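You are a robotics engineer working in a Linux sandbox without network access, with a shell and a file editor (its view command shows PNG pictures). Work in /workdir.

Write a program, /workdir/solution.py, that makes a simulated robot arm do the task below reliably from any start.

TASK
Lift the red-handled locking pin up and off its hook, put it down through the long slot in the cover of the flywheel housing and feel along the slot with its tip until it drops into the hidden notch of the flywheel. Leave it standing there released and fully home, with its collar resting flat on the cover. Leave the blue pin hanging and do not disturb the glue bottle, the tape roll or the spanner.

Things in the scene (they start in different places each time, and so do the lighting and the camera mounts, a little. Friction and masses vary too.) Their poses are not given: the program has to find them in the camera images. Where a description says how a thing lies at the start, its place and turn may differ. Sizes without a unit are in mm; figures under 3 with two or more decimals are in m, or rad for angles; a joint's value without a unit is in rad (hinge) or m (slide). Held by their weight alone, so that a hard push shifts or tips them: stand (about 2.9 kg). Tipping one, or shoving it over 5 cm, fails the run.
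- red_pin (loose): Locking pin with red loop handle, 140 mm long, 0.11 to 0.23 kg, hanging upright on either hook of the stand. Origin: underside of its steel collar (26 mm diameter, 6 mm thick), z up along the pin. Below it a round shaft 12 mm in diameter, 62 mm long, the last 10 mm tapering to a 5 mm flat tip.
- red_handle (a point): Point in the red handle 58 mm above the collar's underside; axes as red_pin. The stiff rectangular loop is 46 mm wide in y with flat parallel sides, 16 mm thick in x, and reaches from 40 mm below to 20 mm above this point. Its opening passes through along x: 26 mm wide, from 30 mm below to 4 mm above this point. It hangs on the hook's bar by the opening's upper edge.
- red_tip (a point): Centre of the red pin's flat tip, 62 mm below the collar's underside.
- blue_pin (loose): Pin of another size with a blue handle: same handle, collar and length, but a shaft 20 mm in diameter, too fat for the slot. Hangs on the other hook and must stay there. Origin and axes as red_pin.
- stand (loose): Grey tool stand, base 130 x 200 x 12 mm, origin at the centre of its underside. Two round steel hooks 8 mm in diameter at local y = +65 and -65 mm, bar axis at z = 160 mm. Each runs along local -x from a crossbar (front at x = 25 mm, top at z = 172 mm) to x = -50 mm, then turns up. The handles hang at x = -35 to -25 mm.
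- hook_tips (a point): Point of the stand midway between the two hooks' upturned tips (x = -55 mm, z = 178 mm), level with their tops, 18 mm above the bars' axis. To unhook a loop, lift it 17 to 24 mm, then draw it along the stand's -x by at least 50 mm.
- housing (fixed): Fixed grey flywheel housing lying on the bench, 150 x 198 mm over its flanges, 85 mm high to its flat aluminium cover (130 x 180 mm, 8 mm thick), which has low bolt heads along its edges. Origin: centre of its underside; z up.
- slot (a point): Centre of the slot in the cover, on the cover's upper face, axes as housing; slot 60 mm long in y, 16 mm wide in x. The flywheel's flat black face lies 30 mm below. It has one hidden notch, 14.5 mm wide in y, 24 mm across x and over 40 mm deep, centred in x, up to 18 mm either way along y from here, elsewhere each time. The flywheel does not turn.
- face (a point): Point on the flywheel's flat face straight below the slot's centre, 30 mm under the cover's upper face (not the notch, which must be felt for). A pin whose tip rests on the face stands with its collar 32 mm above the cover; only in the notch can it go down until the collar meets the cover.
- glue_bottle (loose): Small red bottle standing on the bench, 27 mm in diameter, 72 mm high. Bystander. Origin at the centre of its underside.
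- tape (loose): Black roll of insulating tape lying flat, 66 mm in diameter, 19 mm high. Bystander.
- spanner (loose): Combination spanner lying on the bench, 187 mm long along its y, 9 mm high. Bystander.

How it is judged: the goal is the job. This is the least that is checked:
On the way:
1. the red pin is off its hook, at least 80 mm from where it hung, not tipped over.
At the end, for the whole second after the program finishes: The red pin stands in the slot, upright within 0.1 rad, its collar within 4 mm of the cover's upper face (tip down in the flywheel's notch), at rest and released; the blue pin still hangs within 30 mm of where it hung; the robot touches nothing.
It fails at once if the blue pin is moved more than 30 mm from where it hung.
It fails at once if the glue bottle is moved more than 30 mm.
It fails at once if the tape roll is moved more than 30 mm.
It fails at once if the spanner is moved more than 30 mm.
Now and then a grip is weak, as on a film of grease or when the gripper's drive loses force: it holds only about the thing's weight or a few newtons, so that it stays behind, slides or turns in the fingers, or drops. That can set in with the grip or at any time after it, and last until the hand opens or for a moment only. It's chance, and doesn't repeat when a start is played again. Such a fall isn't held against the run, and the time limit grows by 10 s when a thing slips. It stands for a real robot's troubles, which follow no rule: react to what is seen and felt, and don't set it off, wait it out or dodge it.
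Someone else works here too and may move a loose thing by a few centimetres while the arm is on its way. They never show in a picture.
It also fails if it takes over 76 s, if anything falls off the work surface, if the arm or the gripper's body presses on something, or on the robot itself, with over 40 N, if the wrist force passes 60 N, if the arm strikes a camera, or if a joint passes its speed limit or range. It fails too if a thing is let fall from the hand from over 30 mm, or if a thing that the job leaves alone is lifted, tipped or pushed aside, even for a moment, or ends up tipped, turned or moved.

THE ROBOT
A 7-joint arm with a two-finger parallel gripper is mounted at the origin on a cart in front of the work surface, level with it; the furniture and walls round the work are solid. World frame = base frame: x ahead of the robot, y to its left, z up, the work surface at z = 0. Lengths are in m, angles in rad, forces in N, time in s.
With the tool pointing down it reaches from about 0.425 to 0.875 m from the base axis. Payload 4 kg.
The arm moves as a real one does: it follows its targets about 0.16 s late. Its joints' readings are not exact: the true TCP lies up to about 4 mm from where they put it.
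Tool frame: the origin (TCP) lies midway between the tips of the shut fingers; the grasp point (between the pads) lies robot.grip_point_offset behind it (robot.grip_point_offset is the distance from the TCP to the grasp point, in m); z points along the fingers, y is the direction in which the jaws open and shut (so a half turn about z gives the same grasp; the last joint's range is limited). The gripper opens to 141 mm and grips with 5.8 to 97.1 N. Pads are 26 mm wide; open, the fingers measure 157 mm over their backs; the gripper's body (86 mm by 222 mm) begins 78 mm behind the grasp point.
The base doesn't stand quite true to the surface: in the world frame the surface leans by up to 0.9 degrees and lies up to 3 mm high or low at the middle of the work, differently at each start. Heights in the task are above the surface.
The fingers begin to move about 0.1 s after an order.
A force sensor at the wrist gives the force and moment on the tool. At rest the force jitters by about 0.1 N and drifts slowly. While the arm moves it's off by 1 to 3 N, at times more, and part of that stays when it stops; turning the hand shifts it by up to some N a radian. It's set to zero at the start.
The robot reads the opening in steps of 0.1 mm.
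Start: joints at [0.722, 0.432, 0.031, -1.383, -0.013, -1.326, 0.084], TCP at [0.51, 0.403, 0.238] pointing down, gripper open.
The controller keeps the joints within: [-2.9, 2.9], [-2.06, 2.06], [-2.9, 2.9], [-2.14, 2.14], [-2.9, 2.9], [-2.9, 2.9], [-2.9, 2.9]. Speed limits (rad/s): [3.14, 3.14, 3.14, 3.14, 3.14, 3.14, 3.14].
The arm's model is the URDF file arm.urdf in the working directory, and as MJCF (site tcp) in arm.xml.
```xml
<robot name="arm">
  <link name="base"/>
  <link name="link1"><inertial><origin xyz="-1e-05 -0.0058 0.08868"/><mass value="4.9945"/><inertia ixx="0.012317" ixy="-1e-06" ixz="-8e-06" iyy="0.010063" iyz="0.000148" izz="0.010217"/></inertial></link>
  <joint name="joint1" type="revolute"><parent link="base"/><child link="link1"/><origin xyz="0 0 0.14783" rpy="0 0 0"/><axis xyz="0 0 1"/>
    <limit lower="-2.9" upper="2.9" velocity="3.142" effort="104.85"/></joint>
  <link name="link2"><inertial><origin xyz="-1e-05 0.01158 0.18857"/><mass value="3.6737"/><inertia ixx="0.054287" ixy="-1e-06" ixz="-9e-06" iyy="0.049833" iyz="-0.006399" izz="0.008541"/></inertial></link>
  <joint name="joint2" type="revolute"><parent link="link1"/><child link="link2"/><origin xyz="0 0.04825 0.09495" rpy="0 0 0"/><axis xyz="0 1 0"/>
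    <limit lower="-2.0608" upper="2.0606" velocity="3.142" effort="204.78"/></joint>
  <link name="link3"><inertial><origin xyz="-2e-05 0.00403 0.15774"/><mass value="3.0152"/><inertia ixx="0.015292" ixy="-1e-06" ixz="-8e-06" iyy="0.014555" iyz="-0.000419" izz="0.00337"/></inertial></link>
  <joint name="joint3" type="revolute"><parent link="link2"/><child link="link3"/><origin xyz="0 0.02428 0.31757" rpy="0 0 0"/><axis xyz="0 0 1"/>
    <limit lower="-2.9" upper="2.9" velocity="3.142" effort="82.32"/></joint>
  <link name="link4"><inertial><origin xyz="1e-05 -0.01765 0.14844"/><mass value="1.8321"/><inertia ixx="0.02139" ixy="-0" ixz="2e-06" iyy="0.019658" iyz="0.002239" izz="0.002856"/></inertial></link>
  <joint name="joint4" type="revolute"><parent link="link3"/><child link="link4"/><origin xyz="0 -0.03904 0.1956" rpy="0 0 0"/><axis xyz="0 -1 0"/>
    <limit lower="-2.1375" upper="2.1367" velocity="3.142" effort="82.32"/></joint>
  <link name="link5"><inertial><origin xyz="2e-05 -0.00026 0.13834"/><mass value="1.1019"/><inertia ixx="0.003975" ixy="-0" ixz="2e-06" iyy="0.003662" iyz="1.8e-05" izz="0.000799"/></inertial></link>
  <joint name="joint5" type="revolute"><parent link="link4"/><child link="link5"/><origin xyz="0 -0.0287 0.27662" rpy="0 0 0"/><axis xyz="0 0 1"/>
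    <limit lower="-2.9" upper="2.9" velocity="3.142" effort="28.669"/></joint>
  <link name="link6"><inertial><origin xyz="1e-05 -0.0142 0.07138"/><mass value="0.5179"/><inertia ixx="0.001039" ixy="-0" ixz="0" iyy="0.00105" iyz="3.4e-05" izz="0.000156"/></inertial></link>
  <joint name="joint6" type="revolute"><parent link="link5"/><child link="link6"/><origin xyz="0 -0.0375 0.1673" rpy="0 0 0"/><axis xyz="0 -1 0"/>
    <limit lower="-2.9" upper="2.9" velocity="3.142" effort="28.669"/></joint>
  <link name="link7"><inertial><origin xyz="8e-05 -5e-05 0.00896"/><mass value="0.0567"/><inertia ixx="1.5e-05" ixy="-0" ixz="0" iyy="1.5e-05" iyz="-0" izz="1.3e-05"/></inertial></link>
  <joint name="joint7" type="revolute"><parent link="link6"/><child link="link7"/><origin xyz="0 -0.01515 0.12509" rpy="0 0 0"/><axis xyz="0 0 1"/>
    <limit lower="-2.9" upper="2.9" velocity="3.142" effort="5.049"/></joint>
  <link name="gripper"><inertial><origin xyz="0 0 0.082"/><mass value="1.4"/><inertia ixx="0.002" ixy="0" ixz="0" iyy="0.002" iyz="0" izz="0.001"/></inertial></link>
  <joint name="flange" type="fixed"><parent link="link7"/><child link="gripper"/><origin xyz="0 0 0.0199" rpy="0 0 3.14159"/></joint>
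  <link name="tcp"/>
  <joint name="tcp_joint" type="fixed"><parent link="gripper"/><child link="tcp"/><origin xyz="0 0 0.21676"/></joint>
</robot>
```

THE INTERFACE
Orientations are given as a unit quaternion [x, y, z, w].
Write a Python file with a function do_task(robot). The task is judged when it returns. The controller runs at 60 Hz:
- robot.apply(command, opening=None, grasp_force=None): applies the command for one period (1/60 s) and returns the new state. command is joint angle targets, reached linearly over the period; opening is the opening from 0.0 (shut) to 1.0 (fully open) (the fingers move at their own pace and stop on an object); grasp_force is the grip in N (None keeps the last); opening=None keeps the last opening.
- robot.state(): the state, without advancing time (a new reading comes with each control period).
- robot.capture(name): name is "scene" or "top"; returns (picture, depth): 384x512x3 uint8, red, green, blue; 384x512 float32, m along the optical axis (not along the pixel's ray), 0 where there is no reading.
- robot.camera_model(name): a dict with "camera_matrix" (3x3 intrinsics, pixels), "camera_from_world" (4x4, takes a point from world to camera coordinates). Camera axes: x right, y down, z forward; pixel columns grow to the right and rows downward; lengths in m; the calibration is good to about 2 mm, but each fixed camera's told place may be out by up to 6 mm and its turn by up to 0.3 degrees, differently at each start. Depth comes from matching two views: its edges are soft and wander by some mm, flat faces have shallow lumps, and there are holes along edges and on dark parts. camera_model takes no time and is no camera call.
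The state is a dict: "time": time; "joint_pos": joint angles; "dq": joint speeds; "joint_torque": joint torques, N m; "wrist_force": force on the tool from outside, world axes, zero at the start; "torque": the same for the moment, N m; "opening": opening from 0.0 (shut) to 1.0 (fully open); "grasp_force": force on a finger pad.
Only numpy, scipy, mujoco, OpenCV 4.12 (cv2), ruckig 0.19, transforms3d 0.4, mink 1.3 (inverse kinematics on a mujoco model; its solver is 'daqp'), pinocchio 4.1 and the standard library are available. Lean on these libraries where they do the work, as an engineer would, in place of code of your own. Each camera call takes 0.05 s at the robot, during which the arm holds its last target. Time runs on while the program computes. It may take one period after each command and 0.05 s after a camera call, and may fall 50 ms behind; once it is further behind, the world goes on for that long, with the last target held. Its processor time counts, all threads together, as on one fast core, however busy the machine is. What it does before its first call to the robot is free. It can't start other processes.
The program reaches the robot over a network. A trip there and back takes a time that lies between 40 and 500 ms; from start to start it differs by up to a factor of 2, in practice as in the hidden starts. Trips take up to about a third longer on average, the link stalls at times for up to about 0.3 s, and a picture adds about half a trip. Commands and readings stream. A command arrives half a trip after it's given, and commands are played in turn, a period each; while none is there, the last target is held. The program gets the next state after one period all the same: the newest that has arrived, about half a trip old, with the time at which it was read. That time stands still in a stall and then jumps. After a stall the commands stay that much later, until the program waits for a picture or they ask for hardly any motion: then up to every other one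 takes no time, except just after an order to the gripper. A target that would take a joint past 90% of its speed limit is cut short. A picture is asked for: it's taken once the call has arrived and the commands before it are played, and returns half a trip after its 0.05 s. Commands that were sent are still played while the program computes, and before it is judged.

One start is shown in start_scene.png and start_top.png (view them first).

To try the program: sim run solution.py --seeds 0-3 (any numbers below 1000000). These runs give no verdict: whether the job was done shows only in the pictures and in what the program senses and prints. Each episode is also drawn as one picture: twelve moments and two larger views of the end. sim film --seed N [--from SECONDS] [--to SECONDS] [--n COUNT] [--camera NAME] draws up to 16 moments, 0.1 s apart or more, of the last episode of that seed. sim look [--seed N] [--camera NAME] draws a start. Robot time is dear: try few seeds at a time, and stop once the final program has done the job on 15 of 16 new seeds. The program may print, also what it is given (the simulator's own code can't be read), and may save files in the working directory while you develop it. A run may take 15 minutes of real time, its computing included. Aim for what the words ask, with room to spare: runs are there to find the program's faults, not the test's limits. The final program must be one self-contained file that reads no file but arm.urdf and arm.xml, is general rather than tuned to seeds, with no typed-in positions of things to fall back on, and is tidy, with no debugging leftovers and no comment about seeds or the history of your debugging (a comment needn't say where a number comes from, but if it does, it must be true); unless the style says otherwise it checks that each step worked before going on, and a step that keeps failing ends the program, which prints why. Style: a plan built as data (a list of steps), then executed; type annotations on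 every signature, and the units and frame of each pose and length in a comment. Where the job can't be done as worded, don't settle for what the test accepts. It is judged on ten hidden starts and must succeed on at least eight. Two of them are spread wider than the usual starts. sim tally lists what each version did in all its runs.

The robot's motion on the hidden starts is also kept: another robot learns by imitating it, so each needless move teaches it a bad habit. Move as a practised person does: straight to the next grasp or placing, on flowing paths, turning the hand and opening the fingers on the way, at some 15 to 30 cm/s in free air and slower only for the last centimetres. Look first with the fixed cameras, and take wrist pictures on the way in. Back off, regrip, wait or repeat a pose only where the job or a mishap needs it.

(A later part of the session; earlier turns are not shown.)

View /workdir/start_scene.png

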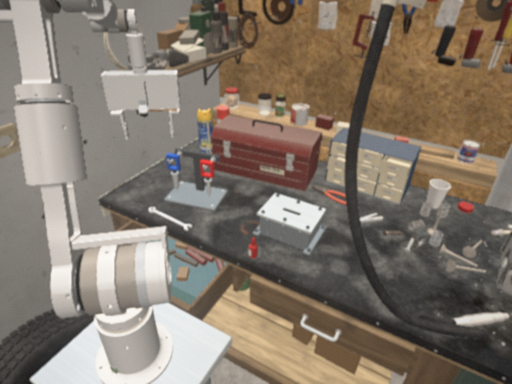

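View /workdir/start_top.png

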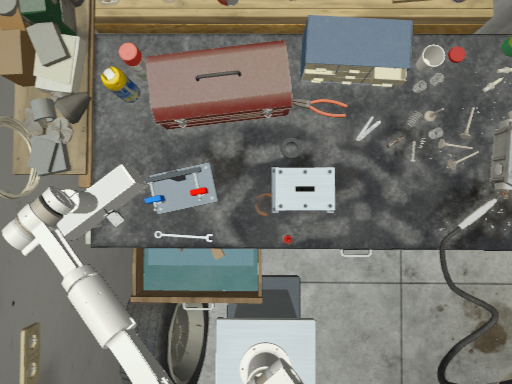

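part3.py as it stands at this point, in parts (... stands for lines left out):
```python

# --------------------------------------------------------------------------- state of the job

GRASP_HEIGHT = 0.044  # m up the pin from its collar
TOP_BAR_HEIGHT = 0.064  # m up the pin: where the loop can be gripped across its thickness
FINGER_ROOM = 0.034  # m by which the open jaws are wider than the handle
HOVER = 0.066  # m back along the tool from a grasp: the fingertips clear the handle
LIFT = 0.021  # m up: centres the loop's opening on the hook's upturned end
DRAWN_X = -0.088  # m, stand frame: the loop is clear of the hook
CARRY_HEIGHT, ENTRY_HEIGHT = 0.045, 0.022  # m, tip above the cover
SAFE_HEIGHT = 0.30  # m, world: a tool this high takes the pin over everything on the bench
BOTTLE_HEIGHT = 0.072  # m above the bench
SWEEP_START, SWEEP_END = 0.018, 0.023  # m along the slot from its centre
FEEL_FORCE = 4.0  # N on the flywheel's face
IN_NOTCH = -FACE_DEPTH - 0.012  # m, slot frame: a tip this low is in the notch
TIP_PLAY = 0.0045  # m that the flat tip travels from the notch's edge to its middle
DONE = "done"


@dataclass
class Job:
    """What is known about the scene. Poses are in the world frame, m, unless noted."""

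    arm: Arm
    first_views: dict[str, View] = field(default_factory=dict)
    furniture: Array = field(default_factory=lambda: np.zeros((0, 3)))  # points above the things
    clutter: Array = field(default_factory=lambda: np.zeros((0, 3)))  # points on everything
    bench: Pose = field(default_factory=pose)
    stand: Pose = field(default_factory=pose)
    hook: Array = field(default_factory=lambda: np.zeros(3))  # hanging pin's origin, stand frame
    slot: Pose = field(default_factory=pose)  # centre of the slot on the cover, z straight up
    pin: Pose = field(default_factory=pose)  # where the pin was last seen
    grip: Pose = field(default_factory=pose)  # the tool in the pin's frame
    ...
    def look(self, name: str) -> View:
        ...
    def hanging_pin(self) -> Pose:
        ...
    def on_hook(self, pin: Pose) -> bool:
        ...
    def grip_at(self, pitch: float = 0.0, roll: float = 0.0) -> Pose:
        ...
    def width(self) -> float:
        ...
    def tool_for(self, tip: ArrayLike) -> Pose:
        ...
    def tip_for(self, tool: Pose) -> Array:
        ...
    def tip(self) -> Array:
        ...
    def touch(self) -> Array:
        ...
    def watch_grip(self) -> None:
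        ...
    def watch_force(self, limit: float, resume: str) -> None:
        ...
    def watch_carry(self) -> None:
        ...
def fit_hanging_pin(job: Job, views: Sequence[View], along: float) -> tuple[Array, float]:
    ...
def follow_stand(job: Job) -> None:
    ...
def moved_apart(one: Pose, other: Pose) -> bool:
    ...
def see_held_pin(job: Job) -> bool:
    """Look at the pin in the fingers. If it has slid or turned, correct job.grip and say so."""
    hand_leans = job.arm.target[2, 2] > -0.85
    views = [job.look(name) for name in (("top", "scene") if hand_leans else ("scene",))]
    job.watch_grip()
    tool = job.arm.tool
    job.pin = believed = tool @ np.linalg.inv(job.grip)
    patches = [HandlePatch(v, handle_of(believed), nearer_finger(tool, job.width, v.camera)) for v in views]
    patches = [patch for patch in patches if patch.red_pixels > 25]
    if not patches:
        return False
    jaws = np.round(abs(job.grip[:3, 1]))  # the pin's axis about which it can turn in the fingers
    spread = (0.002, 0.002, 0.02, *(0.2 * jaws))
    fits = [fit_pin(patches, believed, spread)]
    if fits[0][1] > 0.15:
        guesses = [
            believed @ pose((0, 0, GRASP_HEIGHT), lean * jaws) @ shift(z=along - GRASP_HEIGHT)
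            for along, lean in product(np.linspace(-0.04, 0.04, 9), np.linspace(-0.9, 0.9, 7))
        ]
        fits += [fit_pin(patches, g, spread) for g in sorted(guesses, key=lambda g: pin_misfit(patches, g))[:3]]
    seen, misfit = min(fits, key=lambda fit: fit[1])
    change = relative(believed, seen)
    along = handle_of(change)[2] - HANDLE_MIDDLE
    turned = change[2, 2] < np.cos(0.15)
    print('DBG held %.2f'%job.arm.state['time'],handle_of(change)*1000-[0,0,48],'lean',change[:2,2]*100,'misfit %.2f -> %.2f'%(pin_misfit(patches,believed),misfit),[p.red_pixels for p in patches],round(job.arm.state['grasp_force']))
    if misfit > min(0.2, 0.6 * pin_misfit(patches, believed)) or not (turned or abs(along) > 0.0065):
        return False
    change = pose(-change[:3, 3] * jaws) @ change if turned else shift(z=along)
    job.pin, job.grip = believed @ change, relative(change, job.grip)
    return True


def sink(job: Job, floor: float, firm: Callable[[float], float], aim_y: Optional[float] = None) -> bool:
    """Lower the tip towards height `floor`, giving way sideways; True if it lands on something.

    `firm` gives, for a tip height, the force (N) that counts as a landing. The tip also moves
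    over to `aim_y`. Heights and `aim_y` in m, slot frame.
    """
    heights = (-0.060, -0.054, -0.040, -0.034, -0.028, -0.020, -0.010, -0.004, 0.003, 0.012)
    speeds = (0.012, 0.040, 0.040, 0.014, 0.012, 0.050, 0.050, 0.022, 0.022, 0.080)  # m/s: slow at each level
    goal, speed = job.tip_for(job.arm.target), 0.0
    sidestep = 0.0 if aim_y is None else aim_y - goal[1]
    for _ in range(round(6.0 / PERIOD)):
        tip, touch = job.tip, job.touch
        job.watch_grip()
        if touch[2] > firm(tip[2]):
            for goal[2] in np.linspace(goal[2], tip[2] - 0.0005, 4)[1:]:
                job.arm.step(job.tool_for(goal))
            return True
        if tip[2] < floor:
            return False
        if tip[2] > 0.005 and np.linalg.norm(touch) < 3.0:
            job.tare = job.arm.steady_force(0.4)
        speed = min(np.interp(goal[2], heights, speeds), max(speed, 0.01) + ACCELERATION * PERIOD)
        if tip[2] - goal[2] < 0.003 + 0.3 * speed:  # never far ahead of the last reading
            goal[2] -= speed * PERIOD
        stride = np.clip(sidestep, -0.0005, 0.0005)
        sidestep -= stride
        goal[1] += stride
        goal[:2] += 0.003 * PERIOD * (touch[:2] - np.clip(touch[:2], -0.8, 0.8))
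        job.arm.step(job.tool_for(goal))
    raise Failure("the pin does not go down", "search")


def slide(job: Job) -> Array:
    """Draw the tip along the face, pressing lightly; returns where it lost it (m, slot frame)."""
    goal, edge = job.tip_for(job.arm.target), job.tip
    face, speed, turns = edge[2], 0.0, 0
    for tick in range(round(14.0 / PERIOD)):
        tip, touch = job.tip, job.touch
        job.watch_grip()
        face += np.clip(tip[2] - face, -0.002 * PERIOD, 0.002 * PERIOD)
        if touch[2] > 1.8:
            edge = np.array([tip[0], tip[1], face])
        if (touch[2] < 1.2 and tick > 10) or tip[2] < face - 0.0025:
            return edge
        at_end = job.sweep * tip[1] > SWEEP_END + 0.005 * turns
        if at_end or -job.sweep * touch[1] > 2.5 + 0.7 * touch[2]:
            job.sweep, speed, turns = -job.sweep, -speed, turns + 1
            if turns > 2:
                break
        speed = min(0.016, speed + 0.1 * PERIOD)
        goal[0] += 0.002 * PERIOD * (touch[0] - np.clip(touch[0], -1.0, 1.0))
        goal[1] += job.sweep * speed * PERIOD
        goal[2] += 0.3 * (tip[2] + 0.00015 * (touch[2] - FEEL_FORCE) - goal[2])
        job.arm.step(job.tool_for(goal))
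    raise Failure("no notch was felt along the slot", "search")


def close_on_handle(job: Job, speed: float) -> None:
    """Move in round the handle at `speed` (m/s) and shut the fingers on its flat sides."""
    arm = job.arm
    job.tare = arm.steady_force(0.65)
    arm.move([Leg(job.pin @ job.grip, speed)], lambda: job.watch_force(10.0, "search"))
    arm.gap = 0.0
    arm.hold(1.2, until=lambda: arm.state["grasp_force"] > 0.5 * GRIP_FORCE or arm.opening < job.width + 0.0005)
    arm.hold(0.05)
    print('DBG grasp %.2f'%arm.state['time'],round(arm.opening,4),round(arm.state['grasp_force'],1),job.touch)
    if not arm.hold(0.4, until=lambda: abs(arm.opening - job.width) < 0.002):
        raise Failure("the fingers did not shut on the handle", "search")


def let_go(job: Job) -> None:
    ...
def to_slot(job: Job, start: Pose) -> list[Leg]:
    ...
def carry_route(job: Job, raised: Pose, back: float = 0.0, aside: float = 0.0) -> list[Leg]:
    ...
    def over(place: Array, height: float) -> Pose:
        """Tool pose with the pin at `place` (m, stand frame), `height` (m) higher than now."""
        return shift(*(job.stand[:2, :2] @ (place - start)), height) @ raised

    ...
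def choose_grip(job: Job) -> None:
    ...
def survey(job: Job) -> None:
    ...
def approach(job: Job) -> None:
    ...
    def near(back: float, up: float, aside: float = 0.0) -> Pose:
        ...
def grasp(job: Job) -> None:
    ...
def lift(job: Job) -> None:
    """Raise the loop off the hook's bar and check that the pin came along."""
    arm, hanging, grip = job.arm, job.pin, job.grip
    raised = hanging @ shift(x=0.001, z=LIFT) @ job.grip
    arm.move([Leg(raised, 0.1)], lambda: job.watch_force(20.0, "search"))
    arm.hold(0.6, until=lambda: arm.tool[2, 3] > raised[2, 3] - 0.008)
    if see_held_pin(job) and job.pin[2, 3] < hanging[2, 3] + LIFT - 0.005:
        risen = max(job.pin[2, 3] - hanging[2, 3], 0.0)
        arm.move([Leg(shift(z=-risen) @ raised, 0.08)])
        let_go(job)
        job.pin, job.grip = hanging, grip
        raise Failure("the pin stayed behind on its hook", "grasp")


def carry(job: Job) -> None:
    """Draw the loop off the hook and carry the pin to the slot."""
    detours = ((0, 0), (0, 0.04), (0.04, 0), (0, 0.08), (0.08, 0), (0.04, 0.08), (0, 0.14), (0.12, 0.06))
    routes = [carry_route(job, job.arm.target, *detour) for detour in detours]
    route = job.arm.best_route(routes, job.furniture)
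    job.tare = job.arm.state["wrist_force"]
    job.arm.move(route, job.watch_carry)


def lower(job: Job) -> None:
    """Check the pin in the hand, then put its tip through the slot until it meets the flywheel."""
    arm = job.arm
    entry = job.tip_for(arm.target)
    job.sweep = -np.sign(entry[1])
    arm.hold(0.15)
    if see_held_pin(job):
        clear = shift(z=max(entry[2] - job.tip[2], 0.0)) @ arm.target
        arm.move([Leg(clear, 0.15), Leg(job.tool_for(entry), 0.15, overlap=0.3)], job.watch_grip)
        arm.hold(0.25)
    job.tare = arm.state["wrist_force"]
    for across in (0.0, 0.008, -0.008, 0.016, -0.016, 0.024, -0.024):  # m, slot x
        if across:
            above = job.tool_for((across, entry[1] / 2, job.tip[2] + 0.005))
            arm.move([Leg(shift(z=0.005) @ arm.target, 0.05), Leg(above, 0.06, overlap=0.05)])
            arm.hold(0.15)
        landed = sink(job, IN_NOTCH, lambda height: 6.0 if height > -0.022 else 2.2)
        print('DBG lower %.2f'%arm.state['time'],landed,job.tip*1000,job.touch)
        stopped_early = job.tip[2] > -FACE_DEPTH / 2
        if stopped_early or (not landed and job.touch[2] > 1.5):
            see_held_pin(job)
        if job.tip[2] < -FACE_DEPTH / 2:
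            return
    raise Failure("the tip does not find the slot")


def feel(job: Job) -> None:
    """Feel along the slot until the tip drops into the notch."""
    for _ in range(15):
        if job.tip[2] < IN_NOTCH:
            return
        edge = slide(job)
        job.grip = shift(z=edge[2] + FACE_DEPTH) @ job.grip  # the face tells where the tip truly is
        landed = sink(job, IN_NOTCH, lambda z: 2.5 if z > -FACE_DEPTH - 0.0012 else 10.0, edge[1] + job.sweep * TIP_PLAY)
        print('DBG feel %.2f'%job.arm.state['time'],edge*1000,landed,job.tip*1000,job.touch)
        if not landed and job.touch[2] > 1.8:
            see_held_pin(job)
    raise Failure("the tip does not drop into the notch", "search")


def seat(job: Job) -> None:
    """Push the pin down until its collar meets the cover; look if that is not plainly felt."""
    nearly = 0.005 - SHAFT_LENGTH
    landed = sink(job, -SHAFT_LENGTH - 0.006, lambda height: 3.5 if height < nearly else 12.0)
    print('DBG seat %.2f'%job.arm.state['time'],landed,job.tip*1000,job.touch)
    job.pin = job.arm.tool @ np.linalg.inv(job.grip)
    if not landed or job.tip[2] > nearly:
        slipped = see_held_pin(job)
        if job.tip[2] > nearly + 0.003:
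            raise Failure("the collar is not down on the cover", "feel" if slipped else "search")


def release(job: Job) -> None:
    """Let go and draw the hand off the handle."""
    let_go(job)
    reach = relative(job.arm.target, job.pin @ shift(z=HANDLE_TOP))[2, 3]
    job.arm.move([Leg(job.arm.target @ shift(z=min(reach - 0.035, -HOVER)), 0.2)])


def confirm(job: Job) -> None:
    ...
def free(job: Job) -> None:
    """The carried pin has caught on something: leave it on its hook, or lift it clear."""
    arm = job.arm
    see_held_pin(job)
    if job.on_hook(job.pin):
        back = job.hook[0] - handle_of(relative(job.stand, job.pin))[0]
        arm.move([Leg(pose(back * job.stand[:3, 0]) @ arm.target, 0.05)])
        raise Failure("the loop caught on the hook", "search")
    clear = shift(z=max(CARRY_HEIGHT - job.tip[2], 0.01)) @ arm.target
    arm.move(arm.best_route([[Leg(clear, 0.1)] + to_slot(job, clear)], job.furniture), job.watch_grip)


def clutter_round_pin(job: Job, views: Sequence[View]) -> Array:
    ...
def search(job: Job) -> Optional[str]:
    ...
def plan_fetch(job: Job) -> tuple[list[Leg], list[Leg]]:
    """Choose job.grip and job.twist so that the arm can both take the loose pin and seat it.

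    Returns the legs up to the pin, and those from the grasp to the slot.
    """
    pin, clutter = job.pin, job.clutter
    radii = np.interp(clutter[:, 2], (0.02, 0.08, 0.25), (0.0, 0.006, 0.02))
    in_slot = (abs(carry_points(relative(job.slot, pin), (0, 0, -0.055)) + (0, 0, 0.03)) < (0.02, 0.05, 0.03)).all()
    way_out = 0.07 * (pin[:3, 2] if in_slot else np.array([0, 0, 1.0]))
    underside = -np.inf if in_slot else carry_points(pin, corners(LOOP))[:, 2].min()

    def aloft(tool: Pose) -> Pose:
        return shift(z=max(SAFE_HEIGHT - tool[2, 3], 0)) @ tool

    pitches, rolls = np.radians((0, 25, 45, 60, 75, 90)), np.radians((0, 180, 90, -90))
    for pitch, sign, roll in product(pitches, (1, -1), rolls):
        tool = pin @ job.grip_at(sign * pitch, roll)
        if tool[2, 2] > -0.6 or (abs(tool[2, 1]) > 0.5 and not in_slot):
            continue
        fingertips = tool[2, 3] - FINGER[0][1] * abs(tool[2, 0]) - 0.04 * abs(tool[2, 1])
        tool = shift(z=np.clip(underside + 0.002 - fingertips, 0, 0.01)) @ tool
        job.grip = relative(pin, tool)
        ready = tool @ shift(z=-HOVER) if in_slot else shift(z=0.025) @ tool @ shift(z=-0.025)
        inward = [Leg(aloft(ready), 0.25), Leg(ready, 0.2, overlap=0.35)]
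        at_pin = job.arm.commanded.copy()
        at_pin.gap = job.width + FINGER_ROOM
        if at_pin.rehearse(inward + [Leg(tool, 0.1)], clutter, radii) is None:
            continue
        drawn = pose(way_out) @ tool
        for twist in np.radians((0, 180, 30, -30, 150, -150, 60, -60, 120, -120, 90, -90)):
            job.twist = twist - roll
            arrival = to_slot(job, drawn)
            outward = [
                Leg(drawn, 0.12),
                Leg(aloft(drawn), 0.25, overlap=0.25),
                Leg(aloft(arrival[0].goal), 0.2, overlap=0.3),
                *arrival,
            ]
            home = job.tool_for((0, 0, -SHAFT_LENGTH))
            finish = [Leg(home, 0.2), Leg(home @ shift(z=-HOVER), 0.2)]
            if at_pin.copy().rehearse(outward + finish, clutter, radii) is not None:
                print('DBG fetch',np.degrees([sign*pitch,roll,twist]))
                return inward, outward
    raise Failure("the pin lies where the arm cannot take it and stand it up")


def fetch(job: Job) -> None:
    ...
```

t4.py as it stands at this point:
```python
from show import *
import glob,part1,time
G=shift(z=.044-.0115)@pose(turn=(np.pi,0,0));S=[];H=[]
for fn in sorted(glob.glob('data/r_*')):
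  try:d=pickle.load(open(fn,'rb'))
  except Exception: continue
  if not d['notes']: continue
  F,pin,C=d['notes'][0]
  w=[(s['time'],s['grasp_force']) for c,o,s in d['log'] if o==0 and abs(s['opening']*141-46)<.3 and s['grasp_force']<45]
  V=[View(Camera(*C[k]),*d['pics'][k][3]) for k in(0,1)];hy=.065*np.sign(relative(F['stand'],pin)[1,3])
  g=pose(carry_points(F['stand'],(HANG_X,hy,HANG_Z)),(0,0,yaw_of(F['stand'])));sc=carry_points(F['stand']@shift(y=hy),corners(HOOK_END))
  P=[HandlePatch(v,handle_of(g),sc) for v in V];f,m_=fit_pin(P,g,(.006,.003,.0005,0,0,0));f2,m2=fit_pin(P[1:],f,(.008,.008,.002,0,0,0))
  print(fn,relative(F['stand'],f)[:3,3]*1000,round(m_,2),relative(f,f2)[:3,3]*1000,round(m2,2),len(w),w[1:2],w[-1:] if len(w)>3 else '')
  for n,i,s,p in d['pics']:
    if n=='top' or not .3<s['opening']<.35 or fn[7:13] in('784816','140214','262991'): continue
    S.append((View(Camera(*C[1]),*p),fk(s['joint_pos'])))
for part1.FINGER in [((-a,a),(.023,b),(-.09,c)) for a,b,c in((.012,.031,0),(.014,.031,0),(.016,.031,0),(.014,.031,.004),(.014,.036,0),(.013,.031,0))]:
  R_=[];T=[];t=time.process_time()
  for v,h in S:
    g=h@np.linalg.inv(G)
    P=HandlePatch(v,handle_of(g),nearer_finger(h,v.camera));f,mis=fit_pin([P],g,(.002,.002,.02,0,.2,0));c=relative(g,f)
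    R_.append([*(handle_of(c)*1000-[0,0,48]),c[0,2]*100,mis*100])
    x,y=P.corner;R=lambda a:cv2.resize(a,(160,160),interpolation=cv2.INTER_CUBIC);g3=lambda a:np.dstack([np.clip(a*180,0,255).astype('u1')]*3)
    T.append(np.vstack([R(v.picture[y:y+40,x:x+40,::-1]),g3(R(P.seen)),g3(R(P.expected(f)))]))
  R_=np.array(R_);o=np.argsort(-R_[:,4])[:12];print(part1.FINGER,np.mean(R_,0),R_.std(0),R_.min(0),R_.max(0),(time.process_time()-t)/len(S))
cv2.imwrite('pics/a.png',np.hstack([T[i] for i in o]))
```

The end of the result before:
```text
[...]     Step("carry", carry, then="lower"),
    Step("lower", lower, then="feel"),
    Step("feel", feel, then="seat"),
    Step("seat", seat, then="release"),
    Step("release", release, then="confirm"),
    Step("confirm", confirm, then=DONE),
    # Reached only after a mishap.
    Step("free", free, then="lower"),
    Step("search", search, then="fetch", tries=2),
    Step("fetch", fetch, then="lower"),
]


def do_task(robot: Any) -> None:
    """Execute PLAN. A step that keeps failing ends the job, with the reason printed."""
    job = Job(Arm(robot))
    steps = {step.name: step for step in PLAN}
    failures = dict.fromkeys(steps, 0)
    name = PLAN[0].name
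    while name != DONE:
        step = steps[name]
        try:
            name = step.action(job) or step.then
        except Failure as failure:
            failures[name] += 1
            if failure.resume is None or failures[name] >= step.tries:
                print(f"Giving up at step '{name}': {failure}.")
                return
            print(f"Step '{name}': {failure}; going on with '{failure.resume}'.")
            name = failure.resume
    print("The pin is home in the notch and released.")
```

```bash
cd /workdir; python - <<'E'
def rep(a,b):
    global s
    assert a in s,a
    s=s.replace(a,b)
s=open('part3.py').read()
rep('    job.tare = job.arm.state["wrist_force"]\n','    job.tare = job.tare - (0, 0, PIN_WEIGHT)\n')
rep('job.tare = arm.state["wrist_force"]','job.tare = arm.steady_force(0.65)')
rep("FEEL_FORCE =","PIN_WEIGHT = 1.7  # N, middle of its range\nFEEL_SPEED = 0.016  # m/s along the slot\nFEEL_FORCE =")
rep("speed = min(0.016,","speed = min(FEEL_SPEED,")
rep("""            for goal[2] in np.linspace(goal[2], tip[2] - 0.0005, 4)[1:]:
                job.arm.step(job.tool_for(goal))""","""            for height in np.linspace(goal[2], tip[2] - 0.0005, 4)[1:]:  # take back the target's lead
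                job.arm.step(job.tool_for((*goal[:2], height)))""")
rep("np.clip(touch[:2], -0.8, 0.8))\n","np.clip(touch[:2], -0.8, 0.8))  # m/s per N\n")
rep("np.clip(touch[0], -1.0, 1.0))\n","np.clip(touch[0], -1.0, 1.0))  # m/s per N\n")
rep("FEEL_FORCE) - goal[2])\n","FEEL_FORCE) - goal[2])  # m per N\n")
rep("0.002 * PERIOD)\n        if touch","0.002 * PERIOD)  # follows a creeping pin\n        if touch")
rep("""        landed = sink(job, IN_NOTCH, lambda z: 2.5 if z > -FACE_DEPTH - 0.0012 else 10.0, edge[1] + job.sweep * TIP_PLAY)""","""        notch_y = edge[1] + job.sweep * TIP_PLAY  # m, slot frame
        landed = sink(job, IN_NOTCH, lambda height: 2.5 if height > -FACE_DEPTH - 0.0012 else 10.0, notch_y)""")
rep("    detours = (","    # (back, aside) in m along the stand's -x and y, to get out from under furniture before rising.\n    detours = (")
rep("    entry = job.tip_for(arm.target)\n","    entry = job.tip_for(arm.target)  # m, slot frame\n")
rep("nearly = 0.005 - SHAFT_LENGTH\n","nearly = 0.005 - SHAFT_LENGTH  # tip height, m, slot frame\n")
rep("shift(z=HANDLE_TOP))[2, 3]\n","shift(z=HANDLE_TOP))[2, 3]  # handle's top, m, tool z\n")
rep("- hanging[2, 3], 0.0)\n","- hanging[2, 3], 0.0)  # m, world z\n")
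rep("job.pin))[0]\n        arm.move","job.pin))[0]  # m, stand x\n        arm.move")
rep("[2] - HANDLE_MIDDLE\n    turned","[2] - HANDLE_MIDDLE  # m, pin z\n    turned")
rep("np.array([0, 0, 1.0]))\n","np.array([0, 0, 1.0]))  # m, world\n")
rep("corners(LOOP))[:, 2].min()\n","corners(LOOP))[:, 2].min()  # m, world z\n")
rep("0.04 * abs(tool[2, 1])\n","0.04 * abs(tool[2, 1])  # m, world z\n")
rep("    in_slot = (abs(carry_points(relative(job.slot, pin), (0, 0, -0.055)) + (0, 0, 0.03)) < (0.02, 0.05, 0.03)).all()","    taper = carry_points(relative(job.slot, pin), (0, 0, 0.007 - SHAFT_LENGTH))  # m, slot frame\n    in_slot = (abs(taper + (0, 0, FACE_DEPTH)) < (0.02, 0.05, FACE_DEPTH)).all()")
rep("higher than now","above `raised`")
rep("# points above the things","# points seen overhead");rep("# points on everything","# points round a loose pin")
rep("LIFT = 0.021  # m up: centres the loop's opening on the hook's upturned end","LIFT = 0.021  # m up: the loop's opening passes over the hook's upturned end")
open('part3.py','w').write(s)
E
sed -i 's/carry_points/transform/g' part*.py t*.py
cat part1.py part2.py part3.py part4.py rec.py > dev.py; F='hang|route|DBG stand|DBG t |printed|pitch'
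cat dev.py > drop2.py; cat >> drop2.py <<'E'
def _feel(job):
    if not hasattr(job,'x') and job.tip[2]>IN_NOTCH: job.x=1;raise Failure('INJ let go on the face','search')
    feel(job)
PLAN[6]=Step('feel',_feel,'seat')
E
sim run drop2.py --seeds 16-18 | grep -Ev "$F"| cut -c1-170
```

```text
seed 16: ran (30.87 s, 1.02 s of it while the program computed)
  peaks (forces smoothed over 0.04 s; joint_speed as a share of its limit): {'wrist_N': 10.05, 'joint_speed': 0.29}
    DBG grasp 4.03 0.0459 50.0 [-0.5 -0.7  0.4]
    DBG held 4.78 [ 0.7 -1.  -2.7] lean [-0.2 -0. ] misfit 0.08 -> 0.06 [105] 24
    DBG held 7.71 [-0.1  0.5 -0.5] lean [-2.2 -0. ] misfit 0.02 -> 0.02 [159] 24
    DBG lower 9.88 True [  0.1  17.5 -30.6] [0.  0.3 3.7]
    Step 'feel': INJ let go on the face; going on with 'search'.
    DBG loose 2 [0.01, 0.161, 0.162, 0.162, 0.197, 0.2, 0.216, 0.247]
    DBG found [ 512.3 -593.6   27.5] [[-100.     0.7   -2. ]
     [  -2.     1.1  100. ]
     [   0.7  100.    -1.1]] [ -15.5 -262.4  -61.1]
    DBG fetch [-45. -90.   0.]
    DBG grasp 20.06 0.016 49.5 [0.1 0.  0.3]
    DBG held 25.11 [0.8 3.9 4.2] lean [0.  8.2] misfit 0.06 -> 0.02 [63, 78] 50
    DBG lower 27.48 False [ -0.  -18.9 -42.5] [ 0.5  0.4 -0.3]
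    DBG seat 28.20 True [  1.2 -18.5 -60.6] [-1.1  0.4  6.4]
    DBG home [ 0.5 -0.   8.7] 0.04 70
    The pin is home in the notch and released.
    data/r_995475.pkl
seed 17: ran (30.72 s, 0.81 s of it while the program computed)
  peaks (forces smoothed over 0.04 s; joint_speed as a share of its limit): {'wrist_N': 16.55, 'joint_speed': 0.29}
    DBG grasp 3.38 0.0459 49.9 [-0.1  0.1  0.3]
    DBG held 4.15 [ 0.6 -0.9 -2.6] lean [-2.7  0. ] misfit 0.06 -> 0.04 [69] 50
    DBG held 7.42 [-0.7  2.3  2.1] lean [-4.2 -0. ] misfit 0.05 -> 0.03 [183] 50
    DBG lower 9.57 True [  0.5  17.8 -32.7] [-0.1  0.7  6.5]
    Step 'feel': INJ let go on the face; going on with 'search'.
    DBG loose 2 [0.072, 0.072, 0.073, 0.074, 0.074, 0.19, 0.19, 0.19]
    DBG found [ 519.5 -246.8   93.6] [[-19.5 -50.9 -83.8]
     [ 97.6 -18.6 -11.5]
     [ -9.7 -84.   53.3]] [  0.3 -12.1   7.8]
    DBG fetch [-25.   0.   0.]
    DBG grasp 18.98 0.0464 49.1 [ 2.1 -0.6 -0.1]
    DBG held 23.56 [ 0.4  2.5 -1.3] lean [-5.9 -0. ] misfit 0.03 -> 0.03 [151] 49
    DBG lower 25.39 True [  3.  -18.5 -30.2] [-0.   0.7  5.5]
    DBG feel 27.35 [  1.9 -14.2 -30.5] False [  6.1  -9.5 -42.2] [-1.1 -0.6  0.4]
    DBG seat 28.00 True [  5.3  -9.8 -60.3] [-2.9  2.1  9.2]
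    DBG home [-0.   3.6 -0.4] 0.03 183
    The pin is home in the notch and released.
    data/r_202758.pkl
seed 18: ran (15.48 s, 1.45 s of it while the program computed)
  peaks (forces smoothed over 0.04 s; joint_speed as a share of its limit): {'wrist_N': 11.02, 'joint_speed': 0.18}
    DBG grasp 3.56 0.0459 50.0 [ 0.1 -0.   0.1]
    DBG held 4.45 [ 0.8 -1.7 -0.9] lean [-5.5  0. ] misfit 0.10 -> 0.08 [60] 50
    DBG held 7.54 [-1.1  0.7 -2.7] lean [-1.1  0. ] misfit 0.05 -> 0.03 [94] 50
    DBG lower 9.18 True [ -0.   18.1 -27.1] [-0.2  0.3  4.4]
    Step 'feel': INJ let go on the face; going on with 'search'.
    DBG loose 2 [0.014, 0.014, 0.014, 0.014, 0.014, 0.014, 0.014, 0.216]
    DBG found [638.2  33.3  12.3] [[  7.    1.8 -99.7]
     [ 99.6   5.1   7. ]
     [  5.3 -99.9  -1.4]] [ 74.2 232.3 -72.7]
    Giving up at step 'fetch': the pin lies where the arm cannot take it and stand it up.
    data/r_550781.pkl
seed 16 drawn, picture: /workdir/pics/film_59_16.png
seed 17 drawn, picture: /workdir/pics/film_59_17.png
seed 18 drawn, picture: /workdir/pics/film_59_18.png
3 run
```

```bash
cd /workdir; cat part1.py part2.py part3.py part4.py | grep -v DBG > solution.py; awk 'length>120{print FNR}' solution.py; grep -n -i "REC\.\|seed\|dbg\|pickle" solution.py; python - <<'E'
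import ast,re
s=open('solution.py').read();t=ast.parse(s)
for f in ast.walk(t):
    if isinstance(f,ast.FunctionDef) and (f.returns is None or any(a.annotation is None and a.arg!='self' for a in f.args.args)):print('unannotated',f.name)
names=[f.name for f in ast.walk(t) if isinstance(f,(ast.FunctionDef,ast.ClassDef))]+re.findall(r'\b[A-Z][A-Z_]{3,}\b',s)+[a.asname or a.name for n in ast.walk(t) if isinstance(n,(ast.Import,ast.ImportFrom)) for a in n.names]
print('unused',{n for n in names if len(re.findall(r'\b'+n+r'\b',s))<2})
E
sim run solution.py --seeds 100-107 | grep -v printed; sim run solution.py --seeds 108-115 | grep -v printed
```

```text
unused {'INTER_AREA', 'MORPH_OPEN'}
seed 100: ran (15.32 s, 0.13 s of it while the program computed)
  peaks (forces smoothed over 0.04 s; joint_speed as a share of its limit): {'wrist_N': 9.86, 'joint_speed': 0.15}
    The pin is home in the notch and released.
seed 101: ran (14.36 s, 0.1 s of it while the program computed)
  peaks (forces smoothed over 0.04 s; joint_speed as a share of its limit): {'wrist_N': 15.52, 'joint_speed': 0.17}
    The pin is home in the notch and released.
seed 102: ran (15.4 s, 0.16 s of it while the program computed)
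  peaks (forces smoothed over 0.04 s; joint_speed as a share of its limit): {'wrist_N': 15.12, 'joint_speed': 0.18}
    The pin is home in the notch and released.
seed 103: ran (15.37 s, 0.11 s of it while the program computed)
  peaks (forces smoothed over 0.04 s; joint_speed as a share of its limit): {'wrist_N': 11.76, 'joint_speed': 0.2}
    The pin is home in the notch and released.
seed 104: ran (13.94 s, 0.11 s of it while the program computed)
  peaks (forces smoothed over 0.04 s; joint_speed as a share of its limit): {'wrist_N': 11.55, 'joint_speed': 0.24}
    The pin is home in the notch and released.
seed 105: ran (15.9 s, 0.13 s of it while the program computed)
  peaks (forces smoothed over 0.04 s; joint_speed as a share of its limit): {'wrist_N': 18.87, 'joint_speed': 0.3}
    The pin is home in the notch and released.
seed 106: ran (16.3 s, 0.25 s of it while the program computed)
  peaks (forces smoothed over 0.04 s; joint_speed as a share of its limit): {'wrist_N': 11.06, 'joint_speed': 0.19}
    The pin is home in the notch and released.
seed 107: ran (16.2 s, 0.06 s of it while the program computed)
  peaks (forces smoothed over 0.04 s; joint_speed as a share of its limit): {'wrist_N': 10.68, 'joint_speed': 0.16}
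    The pin is home in the notch and released.
seed 100 drawn, picture: /workdir/pics/film_67_100.png
seed 101 drawn, picture: /workdir/pics/film_67_101.png
seed 102 drawn, picture: /workdir/pics/film_67_102.png
seed 103 drawn, picture: /workdir/pics/film_67_103.png
seed 104 drawn, picture: /workdir/pics/film_67_104.png
seed 105 drawn, picture: /workdir/pics/film_67_105.png
seed 106 drawn, picture: /workdir/pics/film_67_106.png
seed 107 drawn, picture: /workdir/pics/film_67_107.png
8 run
seed 108: ran (16.67 s, 0.27 s of it while the program computed)
  peaks (forces smoothed over 0.04 s; joint_speed as a share of its limit): {'wrist_N': 17.9, 'joint_speed': 0.37}
    The pin is home in the notch and released.
seed 109: ran (15.97 s, 0.12 s of it while the program computed)
  peaks (forces smoothed over 0.04 s; joint_speed as a share of its limit): {'wrist_N': 9.12, 'joint_speed': 0.17}
    The pin is home in the notch and released.
seed 110: ran (13.81 s, 0.18 s of it while the program computed)
  peaks (forces smoothed over 0.04 s; joint_speed as a share of its limit): {'wrist_N': 16.94, 'joint_speed': 0.18}
    The pin is home in the notch and released.
seed 111: ran (15.89 s, 0.25 s of it while the program computed)
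  peaks (forces smoothed over 0.04 s; joint_speed as a share of its limit): {'wrist_N': 11.01, 'joint_speed': 0.4}
    The pin is home in the notch and released.
seed 112: ran (15.17 s, 0.09 s of it while the program computed)
  peaks (forces smoothed over 0.04 s; joint_speed as a share of its limit): {'wrist_N': 9.62, 'joint_speed': 0.15}
    The pin is home in the notch and released.
seed 113: ran (12.83 s, 0.1 s of it while the program computed)
  peaks (forces smoothed over 0.04 s; joint_speed as a share of its limit): {'wrist_N': 12.8, 'joint_speed': 0.19}
    The pin is home in the notch and released.
seed 114: ran (15.18 s, 0.17 s of it while the program computed)
  peaks (forces smoothed over 0.04 s; joint_speed as a share of its limit): {'wrist_N': 8.04, 'joint_speed': 0.26}
    The pin is home in the notch and released.
seed 115: ran (15.73 s, 0.16 s of it while the program computed)
  peaks (forces smoothed over 0.04 s; joint_speed as a share of its limit): {'wrist_N': 10.03, 'joint_speed': 0.38}
    The pin is home in the notch and released.
seed 108 drawn, picture: /workdir/pics/film_75_108.png
seed 109 drawn, picture: /workdir/pics/film_75_109.png
seed 110 drawn, picture: /workdir/pics/film_75_110.png
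seed 111 drawn, picture: /workdir/pics/film_75_111.png
seed 112 drawn, picture: /workdir/pics/film_75_112.png
seed 113 drawn, picture: /workdir/pics/film_75_113.png
seed 114 drawn, picture: /workdir/pics/film_75_114.png
seed 115 drawn, picture: /workdir/pics/film_75_115.png
8 run
```

```bash
cd /workdir; sim tally; python - <<'E'
import cv2,glob,numpy as np
I=[cv2.resize(cv2.imread(glob.glob('pics/film_*_%d.png'%s)[0])[800:990,740:1080],None,fx=1.45,fy=1.45,interpolation=cv2.INTER_CUBIC) for s in range(100,116)]
cv2.imwrite('pics/a.png',np.vstack([np.hstack(I[i:i+4]) for i in range(0,16,4)]))
E
```

View /workdir/pics/a.png

```text
version 1, grab.py: 4 runs, on seeds 0-3; peak wrist force 1 N, highest fall 0 mm, largest shift of a thing to be left alone 0 mm
version 2, grab.py: 12 runs, on seeds 4-15; peak wrist force 1 N, highest fall 0 mm, largest shift of a thing to be left alone 0 mm
version 3, dev.py: 1 runs, on seeds 1; peak wrist force 18 N, highest fall 0 mm, largest shift of a thing to be left alone 0 mm
version 4, dev.py: 4 runs, on seeds 0-3; peak wrist force 14 N, highest fall 0 mm, largest shift of a thing to be left alone 0 mm
version 5, dev.py: 10 runs, on seeds 4-13; peak wrist force 46 N, highest fall 0 mm, largest shift of a thing to be left alone 0 mm
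version 6, dev.py: 12 runs, on seeds 7,16-26; peak wrist force 24 N, highest fall 2 mm, largest shift of a thing to be left alone 0 mm
version 7, drop.py: 4 runs, on seeds 30-33; peak wrist force 15 N, highest fall 110 mm, largest shift of a thing to be left alone 0 mm
version 8, drop.py: 4 runs, on seeds 31,34-36; peak wrist force 10 N, highest fall 736 mm, largest shift of a thing to be left alone 0 mm
version 9, drop2.py: 3 runs, on seeds 37-39; peak wrist force 30 N, highest fall 54 mm, largest shift of a thing to be left alone 0 mm
version 10, drop3.py: 2 runs, on seeds 40-41; peak wrist force 12 N, highest fall 13 mm, largest shift of a thing to be left alone 0 mm
version 11, drop2.py: 3 runs, on seeds 16-18; peak wrist force 17 N, highest fall 38 mm, largest shift of a thing to be left alone 0 mm
version 12, solution.py as it stands: 16 runs, on seeds 100-115; peak wrist force 19 N, highest fall 0 mm, largest shift of a thing to be left alone 0 mm
```

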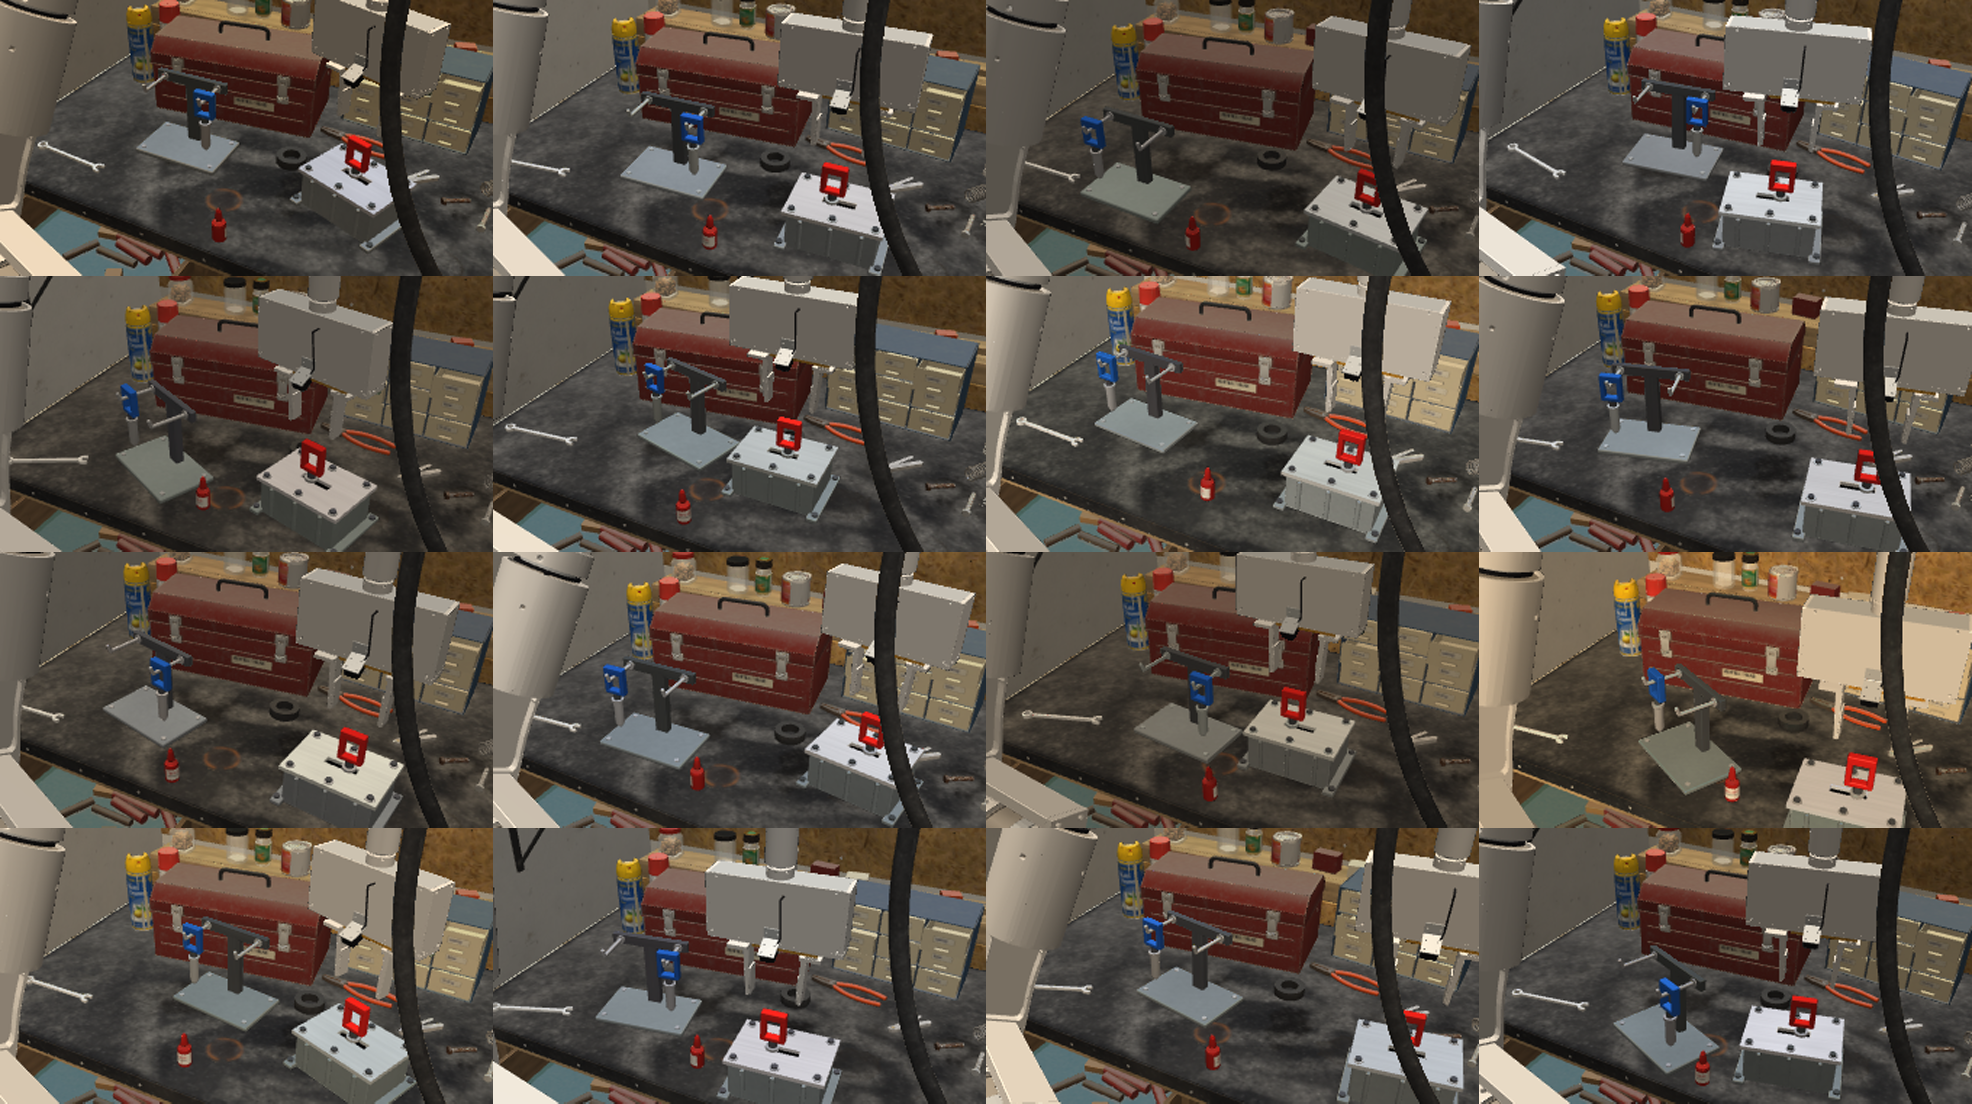

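```bash
cd /workdir; mkdir -p scratch; for f in *.py data; do [ $f = solution.py ] || mv $f scratch/; done; rm -rf __pycache__; ls; sim tally | tail -1
```

```text
arm.urdf
arm.xml
pics
scratch
solution.py
start_scene.png
start_top.png
version 12, solution.py as it stands: 16 runs, on seeds 100-115; peak wrist force 19 N, highest fall 0 mm, largest shift of a thing to be left alone 0 mm
```

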